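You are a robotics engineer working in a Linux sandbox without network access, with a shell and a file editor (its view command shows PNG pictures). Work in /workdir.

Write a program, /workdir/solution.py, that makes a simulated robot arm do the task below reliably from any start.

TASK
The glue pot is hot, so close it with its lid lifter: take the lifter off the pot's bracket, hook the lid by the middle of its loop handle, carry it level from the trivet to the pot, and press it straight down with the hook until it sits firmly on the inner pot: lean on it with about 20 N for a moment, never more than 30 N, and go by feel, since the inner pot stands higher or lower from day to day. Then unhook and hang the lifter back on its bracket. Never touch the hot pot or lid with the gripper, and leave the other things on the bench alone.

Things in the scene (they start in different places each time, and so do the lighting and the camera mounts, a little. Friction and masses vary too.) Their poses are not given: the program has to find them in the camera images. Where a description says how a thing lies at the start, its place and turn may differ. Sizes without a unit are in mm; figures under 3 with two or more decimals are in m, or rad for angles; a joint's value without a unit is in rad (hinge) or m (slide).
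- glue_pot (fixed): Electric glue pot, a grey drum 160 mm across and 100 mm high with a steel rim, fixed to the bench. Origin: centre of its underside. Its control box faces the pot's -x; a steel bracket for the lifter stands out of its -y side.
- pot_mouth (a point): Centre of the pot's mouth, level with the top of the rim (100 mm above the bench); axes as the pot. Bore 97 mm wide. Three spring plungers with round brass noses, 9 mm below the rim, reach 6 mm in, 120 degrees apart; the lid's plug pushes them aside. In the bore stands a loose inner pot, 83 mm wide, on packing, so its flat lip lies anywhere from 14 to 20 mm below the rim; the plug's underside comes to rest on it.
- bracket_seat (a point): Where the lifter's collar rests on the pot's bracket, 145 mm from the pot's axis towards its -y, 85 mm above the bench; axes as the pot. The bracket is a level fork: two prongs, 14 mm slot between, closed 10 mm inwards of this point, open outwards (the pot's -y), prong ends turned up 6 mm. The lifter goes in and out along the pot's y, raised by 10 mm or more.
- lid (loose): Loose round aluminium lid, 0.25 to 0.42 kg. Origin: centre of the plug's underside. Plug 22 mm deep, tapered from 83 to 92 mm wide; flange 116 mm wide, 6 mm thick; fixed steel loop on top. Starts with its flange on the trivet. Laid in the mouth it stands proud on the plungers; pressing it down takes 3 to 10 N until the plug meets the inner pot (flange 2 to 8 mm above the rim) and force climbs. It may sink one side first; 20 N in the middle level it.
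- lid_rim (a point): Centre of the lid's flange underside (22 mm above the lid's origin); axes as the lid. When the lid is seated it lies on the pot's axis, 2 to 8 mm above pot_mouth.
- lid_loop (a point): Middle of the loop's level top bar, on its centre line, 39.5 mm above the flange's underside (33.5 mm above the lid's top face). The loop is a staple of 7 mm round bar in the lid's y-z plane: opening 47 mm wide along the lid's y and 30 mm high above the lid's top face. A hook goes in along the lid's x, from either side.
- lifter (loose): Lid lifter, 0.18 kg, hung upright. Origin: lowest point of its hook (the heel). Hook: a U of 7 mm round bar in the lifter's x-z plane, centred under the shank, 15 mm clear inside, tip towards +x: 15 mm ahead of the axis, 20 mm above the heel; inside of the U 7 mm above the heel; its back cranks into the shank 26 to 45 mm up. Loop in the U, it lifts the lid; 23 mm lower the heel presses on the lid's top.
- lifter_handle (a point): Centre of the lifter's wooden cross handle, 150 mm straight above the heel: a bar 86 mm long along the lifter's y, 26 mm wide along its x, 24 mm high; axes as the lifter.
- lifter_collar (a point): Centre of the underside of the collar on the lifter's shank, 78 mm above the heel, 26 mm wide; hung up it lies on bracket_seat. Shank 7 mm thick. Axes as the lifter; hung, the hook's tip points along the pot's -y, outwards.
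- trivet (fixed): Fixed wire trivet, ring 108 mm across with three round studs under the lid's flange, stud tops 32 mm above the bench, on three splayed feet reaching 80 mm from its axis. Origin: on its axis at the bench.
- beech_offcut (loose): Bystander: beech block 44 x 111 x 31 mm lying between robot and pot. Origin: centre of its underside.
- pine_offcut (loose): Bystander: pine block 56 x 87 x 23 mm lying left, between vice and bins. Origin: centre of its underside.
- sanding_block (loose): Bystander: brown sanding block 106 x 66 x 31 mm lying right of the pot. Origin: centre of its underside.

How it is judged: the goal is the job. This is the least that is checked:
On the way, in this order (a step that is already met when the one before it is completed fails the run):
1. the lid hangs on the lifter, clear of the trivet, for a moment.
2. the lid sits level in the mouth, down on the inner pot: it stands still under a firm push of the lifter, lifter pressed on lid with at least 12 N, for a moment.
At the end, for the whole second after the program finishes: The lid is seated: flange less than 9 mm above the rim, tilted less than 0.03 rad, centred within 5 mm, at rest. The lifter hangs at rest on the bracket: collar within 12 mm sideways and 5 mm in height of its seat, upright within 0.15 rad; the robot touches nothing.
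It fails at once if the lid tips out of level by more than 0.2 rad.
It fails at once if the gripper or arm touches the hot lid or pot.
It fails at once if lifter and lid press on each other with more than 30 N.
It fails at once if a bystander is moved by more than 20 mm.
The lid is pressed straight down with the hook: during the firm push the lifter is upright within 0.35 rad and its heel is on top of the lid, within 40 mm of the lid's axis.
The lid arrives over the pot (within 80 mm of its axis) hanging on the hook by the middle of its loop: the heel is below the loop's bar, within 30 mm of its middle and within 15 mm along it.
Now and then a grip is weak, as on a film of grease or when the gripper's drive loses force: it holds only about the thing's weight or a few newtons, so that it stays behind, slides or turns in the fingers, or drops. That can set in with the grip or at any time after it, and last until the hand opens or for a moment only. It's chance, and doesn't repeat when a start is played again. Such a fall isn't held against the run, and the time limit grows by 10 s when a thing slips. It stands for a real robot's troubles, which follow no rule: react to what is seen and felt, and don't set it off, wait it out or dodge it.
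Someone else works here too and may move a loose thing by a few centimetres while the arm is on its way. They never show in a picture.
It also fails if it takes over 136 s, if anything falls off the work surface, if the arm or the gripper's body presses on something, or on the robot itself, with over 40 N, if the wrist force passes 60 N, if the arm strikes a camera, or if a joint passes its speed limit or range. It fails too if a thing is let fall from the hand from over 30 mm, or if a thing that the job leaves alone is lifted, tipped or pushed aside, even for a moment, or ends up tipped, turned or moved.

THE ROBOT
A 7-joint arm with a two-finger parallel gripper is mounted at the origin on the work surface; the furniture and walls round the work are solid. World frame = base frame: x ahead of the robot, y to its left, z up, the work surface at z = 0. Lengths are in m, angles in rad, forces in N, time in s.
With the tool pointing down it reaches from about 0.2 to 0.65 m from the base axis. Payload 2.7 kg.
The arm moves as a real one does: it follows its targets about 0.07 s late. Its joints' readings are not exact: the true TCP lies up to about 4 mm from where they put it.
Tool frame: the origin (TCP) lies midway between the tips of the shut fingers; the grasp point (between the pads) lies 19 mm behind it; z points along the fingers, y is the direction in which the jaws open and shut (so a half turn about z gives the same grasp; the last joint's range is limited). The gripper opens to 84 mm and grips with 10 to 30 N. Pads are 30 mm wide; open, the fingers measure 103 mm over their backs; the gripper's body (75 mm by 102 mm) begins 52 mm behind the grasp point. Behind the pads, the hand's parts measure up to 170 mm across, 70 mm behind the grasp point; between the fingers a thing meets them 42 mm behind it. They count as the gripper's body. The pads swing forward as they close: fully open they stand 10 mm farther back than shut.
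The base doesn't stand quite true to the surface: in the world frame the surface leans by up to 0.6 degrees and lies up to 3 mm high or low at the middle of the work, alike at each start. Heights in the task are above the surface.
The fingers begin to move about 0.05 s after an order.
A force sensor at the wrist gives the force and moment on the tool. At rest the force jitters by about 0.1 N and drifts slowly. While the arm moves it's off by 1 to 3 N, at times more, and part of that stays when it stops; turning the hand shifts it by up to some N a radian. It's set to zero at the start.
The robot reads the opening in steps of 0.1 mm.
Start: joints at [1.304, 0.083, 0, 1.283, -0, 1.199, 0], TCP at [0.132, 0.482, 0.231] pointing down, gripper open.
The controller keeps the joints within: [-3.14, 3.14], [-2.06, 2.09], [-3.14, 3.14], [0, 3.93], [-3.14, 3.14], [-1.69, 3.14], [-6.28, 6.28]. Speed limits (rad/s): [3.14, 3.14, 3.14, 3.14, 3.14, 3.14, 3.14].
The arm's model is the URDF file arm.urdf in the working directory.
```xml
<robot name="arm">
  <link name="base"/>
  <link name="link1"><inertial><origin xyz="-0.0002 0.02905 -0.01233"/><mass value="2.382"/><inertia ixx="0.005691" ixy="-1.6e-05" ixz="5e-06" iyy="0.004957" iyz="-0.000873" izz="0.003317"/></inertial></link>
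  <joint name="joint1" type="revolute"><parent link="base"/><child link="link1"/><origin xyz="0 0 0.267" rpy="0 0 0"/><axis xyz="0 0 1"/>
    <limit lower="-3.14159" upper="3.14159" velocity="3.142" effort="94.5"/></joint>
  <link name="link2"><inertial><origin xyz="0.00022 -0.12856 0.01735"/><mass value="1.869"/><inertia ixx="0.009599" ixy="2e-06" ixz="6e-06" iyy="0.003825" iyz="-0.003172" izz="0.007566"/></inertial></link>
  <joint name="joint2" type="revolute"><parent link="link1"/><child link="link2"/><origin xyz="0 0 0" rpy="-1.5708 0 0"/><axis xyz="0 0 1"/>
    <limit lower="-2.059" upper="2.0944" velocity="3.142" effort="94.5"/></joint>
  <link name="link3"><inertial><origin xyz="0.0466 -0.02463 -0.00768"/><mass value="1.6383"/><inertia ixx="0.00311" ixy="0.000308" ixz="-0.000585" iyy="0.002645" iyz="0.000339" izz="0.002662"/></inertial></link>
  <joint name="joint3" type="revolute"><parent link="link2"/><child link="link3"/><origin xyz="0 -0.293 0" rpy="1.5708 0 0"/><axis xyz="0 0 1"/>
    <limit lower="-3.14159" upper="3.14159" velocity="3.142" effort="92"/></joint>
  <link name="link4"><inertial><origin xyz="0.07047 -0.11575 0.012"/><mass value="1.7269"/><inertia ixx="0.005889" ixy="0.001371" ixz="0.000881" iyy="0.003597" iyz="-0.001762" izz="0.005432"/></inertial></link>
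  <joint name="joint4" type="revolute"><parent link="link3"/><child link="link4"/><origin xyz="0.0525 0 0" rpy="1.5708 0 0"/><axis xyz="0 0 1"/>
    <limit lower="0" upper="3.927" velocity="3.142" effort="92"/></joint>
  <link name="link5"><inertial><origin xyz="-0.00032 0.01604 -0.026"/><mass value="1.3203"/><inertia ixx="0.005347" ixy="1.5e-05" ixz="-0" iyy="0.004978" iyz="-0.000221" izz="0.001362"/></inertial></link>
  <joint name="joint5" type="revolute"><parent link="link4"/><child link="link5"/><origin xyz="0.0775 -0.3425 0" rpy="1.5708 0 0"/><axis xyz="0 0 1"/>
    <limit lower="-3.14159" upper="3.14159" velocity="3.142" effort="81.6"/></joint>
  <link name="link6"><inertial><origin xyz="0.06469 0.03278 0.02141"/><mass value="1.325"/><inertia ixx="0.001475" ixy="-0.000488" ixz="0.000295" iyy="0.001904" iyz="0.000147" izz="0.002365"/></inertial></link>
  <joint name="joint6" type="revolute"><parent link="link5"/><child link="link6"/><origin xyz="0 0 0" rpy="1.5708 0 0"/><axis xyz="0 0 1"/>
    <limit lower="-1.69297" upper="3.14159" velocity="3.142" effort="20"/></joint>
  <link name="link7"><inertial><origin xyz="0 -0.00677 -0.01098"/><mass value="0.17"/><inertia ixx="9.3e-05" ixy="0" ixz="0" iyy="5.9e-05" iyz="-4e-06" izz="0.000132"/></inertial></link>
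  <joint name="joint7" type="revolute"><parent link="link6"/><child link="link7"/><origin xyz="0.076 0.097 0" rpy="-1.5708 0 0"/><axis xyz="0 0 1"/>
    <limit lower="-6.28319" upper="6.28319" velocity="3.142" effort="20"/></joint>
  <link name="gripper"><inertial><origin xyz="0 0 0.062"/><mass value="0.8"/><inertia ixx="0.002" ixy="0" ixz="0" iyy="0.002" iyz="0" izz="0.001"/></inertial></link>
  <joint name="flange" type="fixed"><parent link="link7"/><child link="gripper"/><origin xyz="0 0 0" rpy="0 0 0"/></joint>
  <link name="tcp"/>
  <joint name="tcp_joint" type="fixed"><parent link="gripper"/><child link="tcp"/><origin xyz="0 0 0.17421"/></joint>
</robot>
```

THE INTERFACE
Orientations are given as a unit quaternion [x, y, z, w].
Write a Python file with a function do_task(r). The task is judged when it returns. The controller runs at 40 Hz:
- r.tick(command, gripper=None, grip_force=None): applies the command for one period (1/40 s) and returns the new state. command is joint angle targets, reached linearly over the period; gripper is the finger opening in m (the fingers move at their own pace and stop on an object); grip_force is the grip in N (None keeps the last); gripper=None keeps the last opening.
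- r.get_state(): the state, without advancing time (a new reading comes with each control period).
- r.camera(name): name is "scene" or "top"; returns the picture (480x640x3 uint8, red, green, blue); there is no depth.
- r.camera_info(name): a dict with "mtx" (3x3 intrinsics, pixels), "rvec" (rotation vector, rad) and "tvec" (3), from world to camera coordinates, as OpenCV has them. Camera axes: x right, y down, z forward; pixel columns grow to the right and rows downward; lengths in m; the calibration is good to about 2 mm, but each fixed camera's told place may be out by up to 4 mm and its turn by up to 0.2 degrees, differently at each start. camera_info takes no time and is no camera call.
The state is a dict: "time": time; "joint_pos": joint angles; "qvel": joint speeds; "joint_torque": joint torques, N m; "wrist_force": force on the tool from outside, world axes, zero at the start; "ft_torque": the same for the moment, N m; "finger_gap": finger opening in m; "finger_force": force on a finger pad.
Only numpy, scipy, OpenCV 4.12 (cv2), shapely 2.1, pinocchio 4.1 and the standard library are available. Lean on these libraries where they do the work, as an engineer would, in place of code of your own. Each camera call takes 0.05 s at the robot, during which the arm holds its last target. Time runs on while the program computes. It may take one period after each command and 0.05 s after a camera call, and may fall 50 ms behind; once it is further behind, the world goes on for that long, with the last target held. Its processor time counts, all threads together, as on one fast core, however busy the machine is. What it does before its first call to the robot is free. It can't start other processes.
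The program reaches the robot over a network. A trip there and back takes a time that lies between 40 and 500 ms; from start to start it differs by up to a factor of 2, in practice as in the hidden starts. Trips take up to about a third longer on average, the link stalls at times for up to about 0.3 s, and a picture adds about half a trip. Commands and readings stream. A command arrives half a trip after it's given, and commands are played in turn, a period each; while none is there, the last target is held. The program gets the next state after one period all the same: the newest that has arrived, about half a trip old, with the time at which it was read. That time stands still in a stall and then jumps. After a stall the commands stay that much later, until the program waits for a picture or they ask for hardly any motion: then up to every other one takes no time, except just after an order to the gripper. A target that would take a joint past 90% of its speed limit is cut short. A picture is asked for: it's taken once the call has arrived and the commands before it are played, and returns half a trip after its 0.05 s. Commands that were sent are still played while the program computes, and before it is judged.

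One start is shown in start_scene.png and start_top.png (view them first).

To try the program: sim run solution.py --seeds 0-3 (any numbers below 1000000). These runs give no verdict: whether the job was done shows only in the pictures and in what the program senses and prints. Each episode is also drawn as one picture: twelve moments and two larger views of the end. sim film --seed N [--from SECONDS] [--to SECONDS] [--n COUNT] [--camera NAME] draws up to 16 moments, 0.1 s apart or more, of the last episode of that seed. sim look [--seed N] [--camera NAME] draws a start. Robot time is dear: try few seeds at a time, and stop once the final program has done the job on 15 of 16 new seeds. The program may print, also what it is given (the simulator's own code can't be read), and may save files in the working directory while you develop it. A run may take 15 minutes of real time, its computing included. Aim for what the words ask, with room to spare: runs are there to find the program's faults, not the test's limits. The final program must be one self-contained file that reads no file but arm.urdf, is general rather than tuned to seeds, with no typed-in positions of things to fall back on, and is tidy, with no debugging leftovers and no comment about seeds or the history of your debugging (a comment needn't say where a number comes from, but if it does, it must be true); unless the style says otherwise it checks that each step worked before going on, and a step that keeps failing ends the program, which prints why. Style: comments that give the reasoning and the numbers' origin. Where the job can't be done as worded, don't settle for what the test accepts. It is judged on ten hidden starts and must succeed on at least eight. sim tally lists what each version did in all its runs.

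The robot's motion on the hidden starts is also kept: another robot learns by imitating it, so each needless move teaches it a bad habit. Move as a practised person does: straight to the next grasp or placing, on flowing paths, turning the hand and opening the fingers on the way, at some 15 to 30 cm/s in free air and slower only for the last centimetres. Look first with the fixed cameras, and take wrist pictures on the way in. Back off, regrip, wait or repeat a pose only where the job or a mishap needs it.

View /workdir/start_scene.png

View /workdir/start_top.png

```bash
cd /workdir; ls -la; sim --help; sim run --help; sim film --help; sim look --help; nproc; python3 -c "import cv2,pinocchio,scipy;print(scipy.__version__)"; python3 -c "import matplotlib"
```

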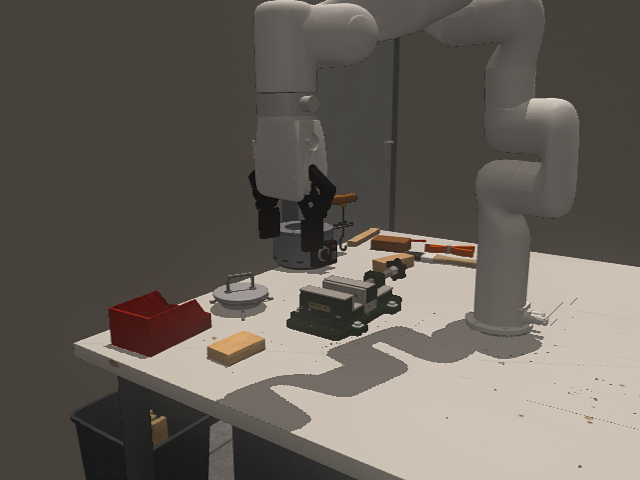

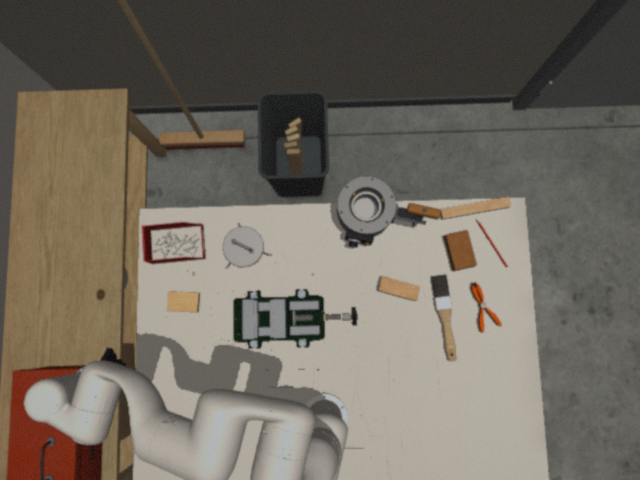

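```text
total 776
drwxr-xr-x  3 agent agent   4096 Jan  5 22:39 .
drwxr-xr-x 23 root  root    4096 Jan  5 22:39 ..
-rw-r--r--  1 agent agent   3502 Jan  1  1970 arm.urdf
drwxr-xr-x  2 agent agent   4096 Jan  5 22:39 pics
-rw-r--r--  1 agent agent 329698 Jan  1  1970 start_scene.png
-rw-r--r--  1 agent agent 443193 Jan  1  1970 start_top.png
usage: sim [-h] {run,look,film,tally} ...

positional arguments:
  {run,look,film,tally}

options:
  -h, --help            show this help message and exit
usage: sim run [-h] [--seeds SEEDS] [--film] program

positional arguments:
  program

options:
  -h, --help     show this help message and exit
  --seeds SEEDS
  --film
usage: sim film [-h] [--seed SEED] [--from START] [--to STOP] [--n N]
                [--camera CAMERA]

options:
  -h, --help       show this help message and exit
  --seed SEED
  --from START
  --to STOP
  --n N
  --camera CAMERA
usage: sim look [-h] [--seed SEED] [--camera CAMERA]

options:
  -h, --help       show this help message and exit
  --seed SEED
  --camera CAMERA
4
1.16.1
Traceback (most recent call last):
  File "<string>", line 1, in <module>
    import matplotlib
ModuleNotFoundError: No module named 'matplotlib'
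```

```bash
cd /workdir; mkdir -p data; cat > grab.py <<'E'
import numpy as np, cv2, pickle, time, os
def do_task(r):
    d={}
    s=r.get_state(); print(s)
    for c in ("scene","top"):
        d[c]=r.camera(c); d[c+"_info"]=r.camera_info(c); print(r.get_state()["time"])
        d[c+"2"]=r.camera(c)
        print(d[c+"_info"])
    d['s']=s
    pickle.dump(d,open("data/g_%d.pkl"%(time.time()*1000),"wb"))
E
time sim run grab.py --seeds 0; sim look --seed 1; sim look --seed 2 --camera top; ls pics data
```

```text
seed 0: ran (2.9 s)
  peaks (forces smoothed over 0.04 s; joint_speed as a share of its limit): {'wrist_N': 0.02, 'joint_speed': 0.0}
  printed:
    {'time': 0.0, 'joint_pos': array([1.30399871e+00, 8.34003430e-02, 2.52377801e-06, 1.28280092e+00,
           7.39132482e-08, 1.19939588e+00, 2.59138642e-06]), 'qvel': array([-6.43982463e-04, -7.97844490e-04, -5.96329611e-04, -2.89389189e-04,
            3.60677139e-04,  1.06118497e-03, -4.37334542e-05]), 'joint_torque': array([  0.08201488, -21.10974019,   0.08855472,  15.82825466,
             0.08160669,  -1.56010875,   0.04025814]), 'wrist_force': array([0., 0., 0.]), 'ft_torque': array([-0.0020536 , -0.00132834, -0.00308894]), 'finger_force': 0.0, 'finger_gap': 0.084024}
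    0.2833
    {'mtx': array([[575.35897241,   0.        , 314.80625652],
           [  0.        , 575.35897241, 235.45277706],
           [  0.        ,   0.        ,   1.        ]]), 'rvec': array([ 0.61137679, -2.10972325,  1.66926969]), 'tvec': array([0.3296092 , 0.1514198 , 1.12139761])}
    1.0833
    {'mtx': array([[499.60237206,   0.        , 320.65313718],
           [  0.        , 499.60237206, 251.29897393],
           [  0.        ,   0.        ,   1.        ]]), 'rvec': array([ 2.15895935, -2.14927408,  0.15318721]), 'tvec': array([1.22268393e-03, 4.53752456e-01, 1.36673963e+00])}
1 run
picture: /workdir/pics/look_1.png
picture: /workdir/pics/look_2.png
data:
g_1799214248138.pkl

pics:
look_1.png
look_2.png

real	0m4.889s
user	0m0.021s
sys	0m0.004s
```

```bash
cd /workdir; rm data/*; cat > grab.py <<'E'
import numpy as np, cv2, pickle, time, os
def do_task(r):
    d={}
    for c in ("top","scene"):
        d[c]=r.camera(c); d[c+"_info"]=r.camera_info(c); print(r.get_state()["time"])
    pickle.dump(d,open("data/last.pkl","wb"))
E
for s in $(seq 0 15); do sim run grab.py --seeds $s | grep -A3 printed | tr -d '\n'; echo; mv data/last.pkl data/s$s.pkl; done
cat > mont.py <<'E'
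import pickle,cv2,numpy as np
D=[pickle.load(open(f"data/s{i}.pkl","rb")) for i in range(16)]
for c in ("top","scene"):
    cv2.imwrite(f"pics/m_{c}.png",np.vstack([np.hstack([d[c] for d in D[3*i:3*i+3]]) for i in range(3)])[...,::-1])
    for d in D:
        I=d[c+"_info"];R=cv2.Rodrigues(I['rvec'])[0];print(c,(-R.T@I['tvec']).round(3),R[2].round(3),I['mtx'][0].round(1))
E
python3 mont.py
```

View /workdir/pics/m_top.png

View /workdir/pics/m_scene.png

View /workdir/pics/look_1.png

```text
  printed:    0.2833    0.6751 run
  printed:    0.2833    0.65831 run
  printed:    0.2667    0.66671 run
  printed:    0.4583    1.08331 run
  printed:    0.4    0.94171 run
  printed:    0.4417    1.11 run
  printed:    0.3583    0.88331 run
  printed:    0.2917    0.69171 run
  printed:    0.35    0.81671 run
  printed:    0.4333    1.08331 run
  printed:    0.45    1.251 run
  printed:    0.4583    1.08331 run
  printed:    0.2583    0.66671 run
  printed:    0.4167    1.01 run
  printed:    0.3083    0.73331 run
  printed:    0.375    0.88331 run
top [0.265 0.012 1.415] [ 0.135 -0.006 -0.991] [499.6   0.  320.7]
top [0.267 0.    1.413] [ 0.111 -0.012 -0.994] [499.6   0.  320.7]
top [ 0.251 -0.006  1.439] [ 0.131 -0.002 -0.991] [499.6   0.  320.7]
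top [ 0.267 -0.007  1.435] [ 0.118 -0.001 -0.993] [499.6   0.  320.7]
top [ 2.69e-01 -1.00e-03  1.41e+00] [ 0.137 -0.013 -0.99 ] [499.6   0.  320.7]
top [ 2.420e-01 -1.000e-03  1.439e+00] [ 0.142 -0.008 -0.99 ] [499.6   0.  320.7]
top [ 0.251 -0.02   1.439] [ 0.128  0.001 -0.992] [499.6   0.  320.7]
top [0.269 0.01  1.409] [ 0.116 -0.032 -0.993] [499.6   0.  320.7]
top [0.241 0.007 1.429] [ 0.146 -0.019 -0.989] [499.6   0.  320.7]
top [ 0.239 -0.006  1.435] [ 0.145  0.009 -0.989] [499.6   0.  320.7]
top [ 0.255 -0.003  1.443] [ 0.128 -0.02  -0.992] [499.6   0.  320.7]
top [ 0.245 -0.002  1.41 ] [ 0.153 -0.003 -0.988] [499.6   0.  320.7]
top [ 0.248 -0.009  1.442] [ 0.137 -0.006 -0.991] [499.6   0.  320.7]
top [ 0.266 -0.015  1.418] [ 0.114  0.009 -0.993] [499.6   0.  320.7]
top [ 0.243 -0.007  1.41 ] [ 0.154  0.001 -0.988] [499.6   0.  320.7]
top [ 0.245 -0.016  1.408] [ 0.14  0.01 -0.99] [499.6   0.  320.7]
scene [-0.32   1.059  0.405] [ 0.544 -0.809 -0.222] [575.4   0.  314.8]
scene [-0.305  1.077  0.41 ] [ 0.562 -0.795 -0.227] [575.4   0.  314.8]
scene [-0.324  1.057  0.416] [ 0.553 -0.801 -0.231] [575.4   0.  314.8]
scene [-0.316  1.069  0.42 ] [ 0.557 -0.8   -0.221] [575.4   0.  314.8]
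scene [-0.309  1.08   0.43 ] [ 0.55  -0.8   -0.239] [575.4   0.  314.8]
scene [-0.314  1.086  0.407] [ 0.567 -0.798 -0.202] [575.4   0.  314.8]
scene [-0.303  1.086  0.431] [ 0.551 -0.804 -0.224] [575.4   0.  314.8]
scene [-0.334  1.064  0.404] [ 0.567 -0.799 -0.2  ] [575.4   0.  314.8]
scene [-0.336  1.078  0.427] [ 0.571 -0.792 -0.216] [575.4   0.  314.8]
scene [-0.323  1.09   0.407] [ 0.538 -0.819 -0.202] [575.4   0.  314.8]
scene [-0.333  1.079  0.405] [ 0.565 -0.796 -0.218] [575.4   0.  314.8]
scene [-0.333  1.083  0.428] [ 0.56  -0.795 -0.231] [575.4   0.  314.8]
scene [-0.304  1.073  0.423] [ 0.533 -0.816 -0.224] [575.4   0.  314.8]
scene [-0.315  1.076  0.409] [ 0.541 -0.812 -0.219] [575.4   0.  314.8]
scene [-0.314  1.073  0.405] [ 0.567 -0.797 -0.207] [575.4   0.  314.8]
scene [-0.338  1.072  0.404] [ 0.561 -0.8   -0.214] [575.4   0.  314.8]
```

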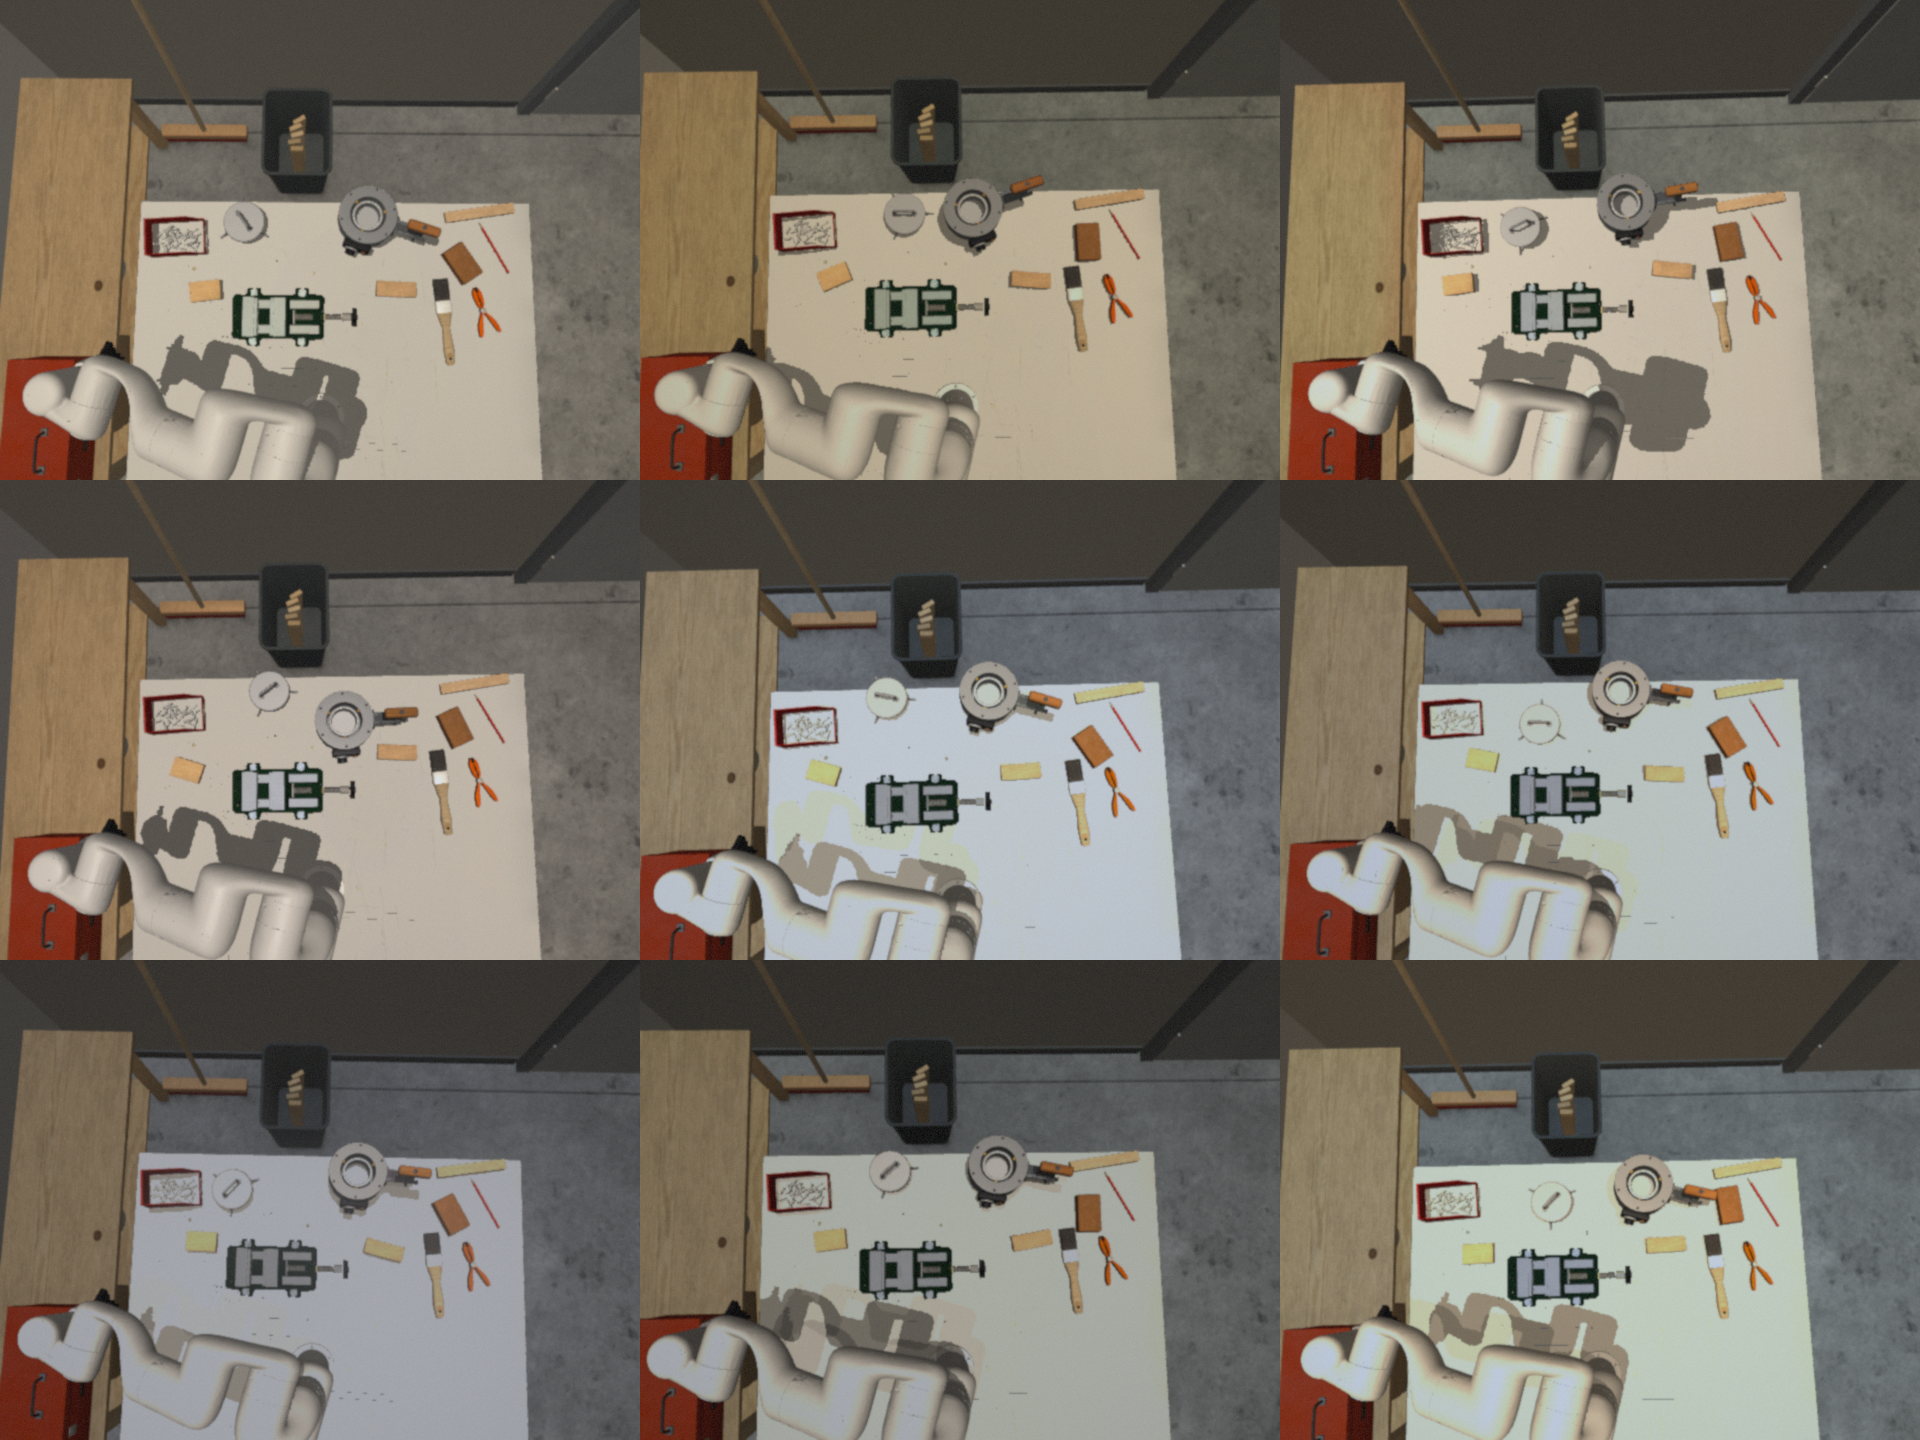

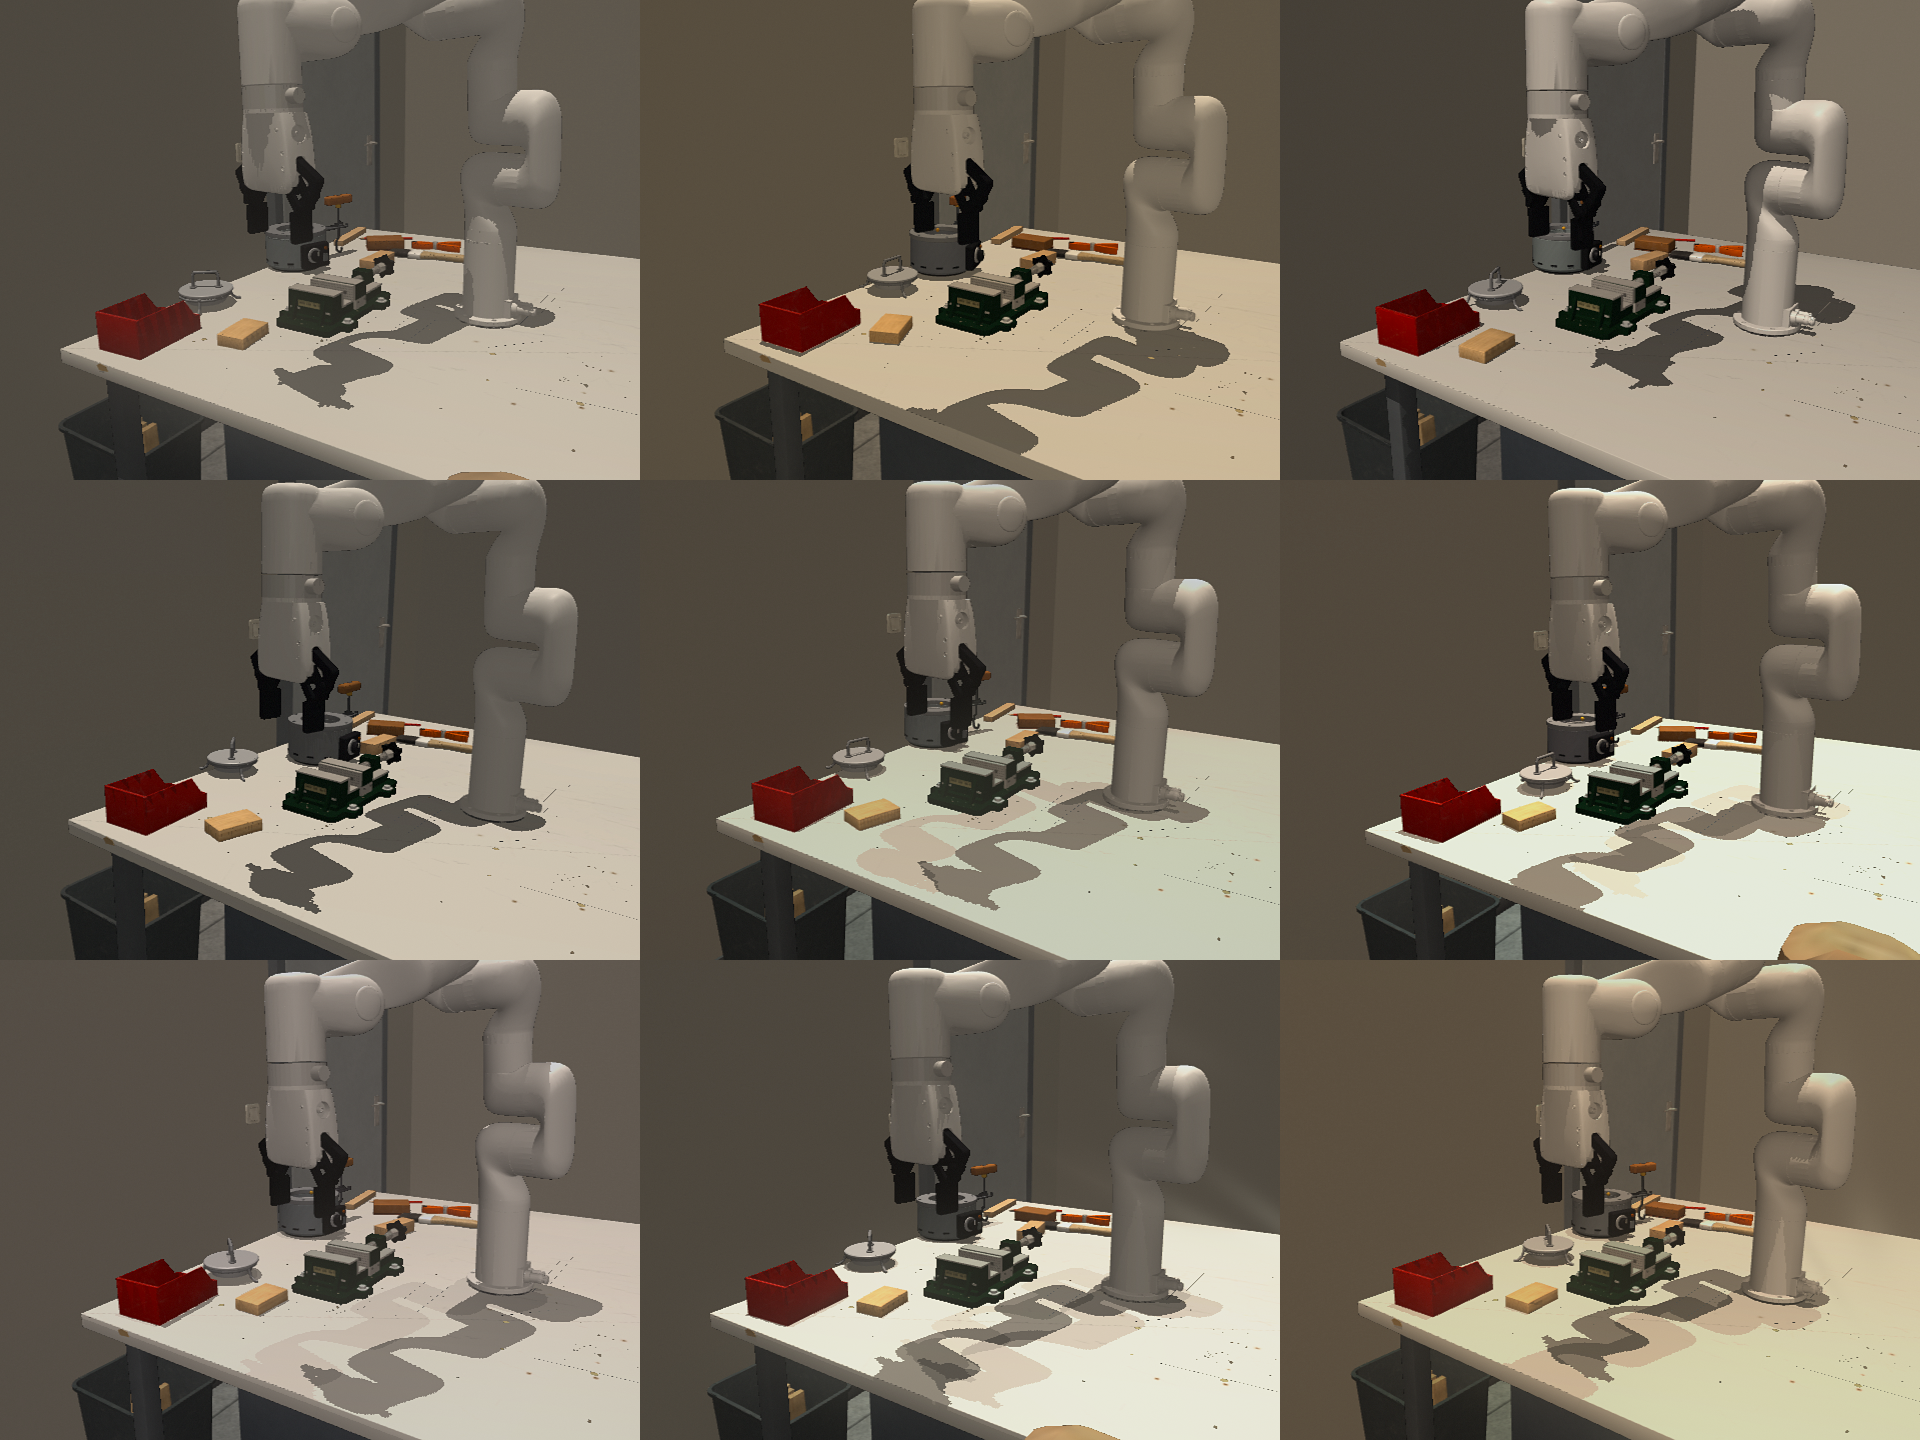

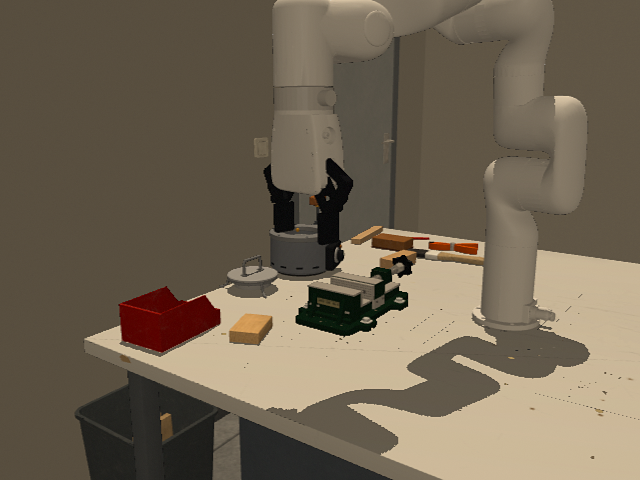

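```bash
cd /workdir; cat > mont.py <<'E'
import pickle,cv2,numpy as np
D=[pickle.load(open(f"data/s{i}.pkl","rb")) for i in range(16)]
def crop(d,c,P,w,h,k):
    I=d[c+"_info"];u,v=cv2.projectPoints(np.array([P],float),I['rvec'],I['tvec'],I['mtx'],None)[0].ravel().astype(int)
    return cv2.resize(d[c][v-h:v+h,u-w:u+w],None,fx=k,fy=k,interpolation=cv2.INTER_CUBIC)
cv2.imwrite("pics/m_top.png",np.vstack([crop(D[i],"top",(.52,-.02,.05),130,48,6) for i in (0,5,8)])[...,::-1])
cv2.imwrite("pics/m_scene.png",np.vstack([crop(D[i],"scene",(.5,.05,.07),110,65,6) for i in (0,8)])[...,::-1])
E
python3 mont.py
```

View /workdir/pics/m_top.png

View /workdir/pics/m_scene.png

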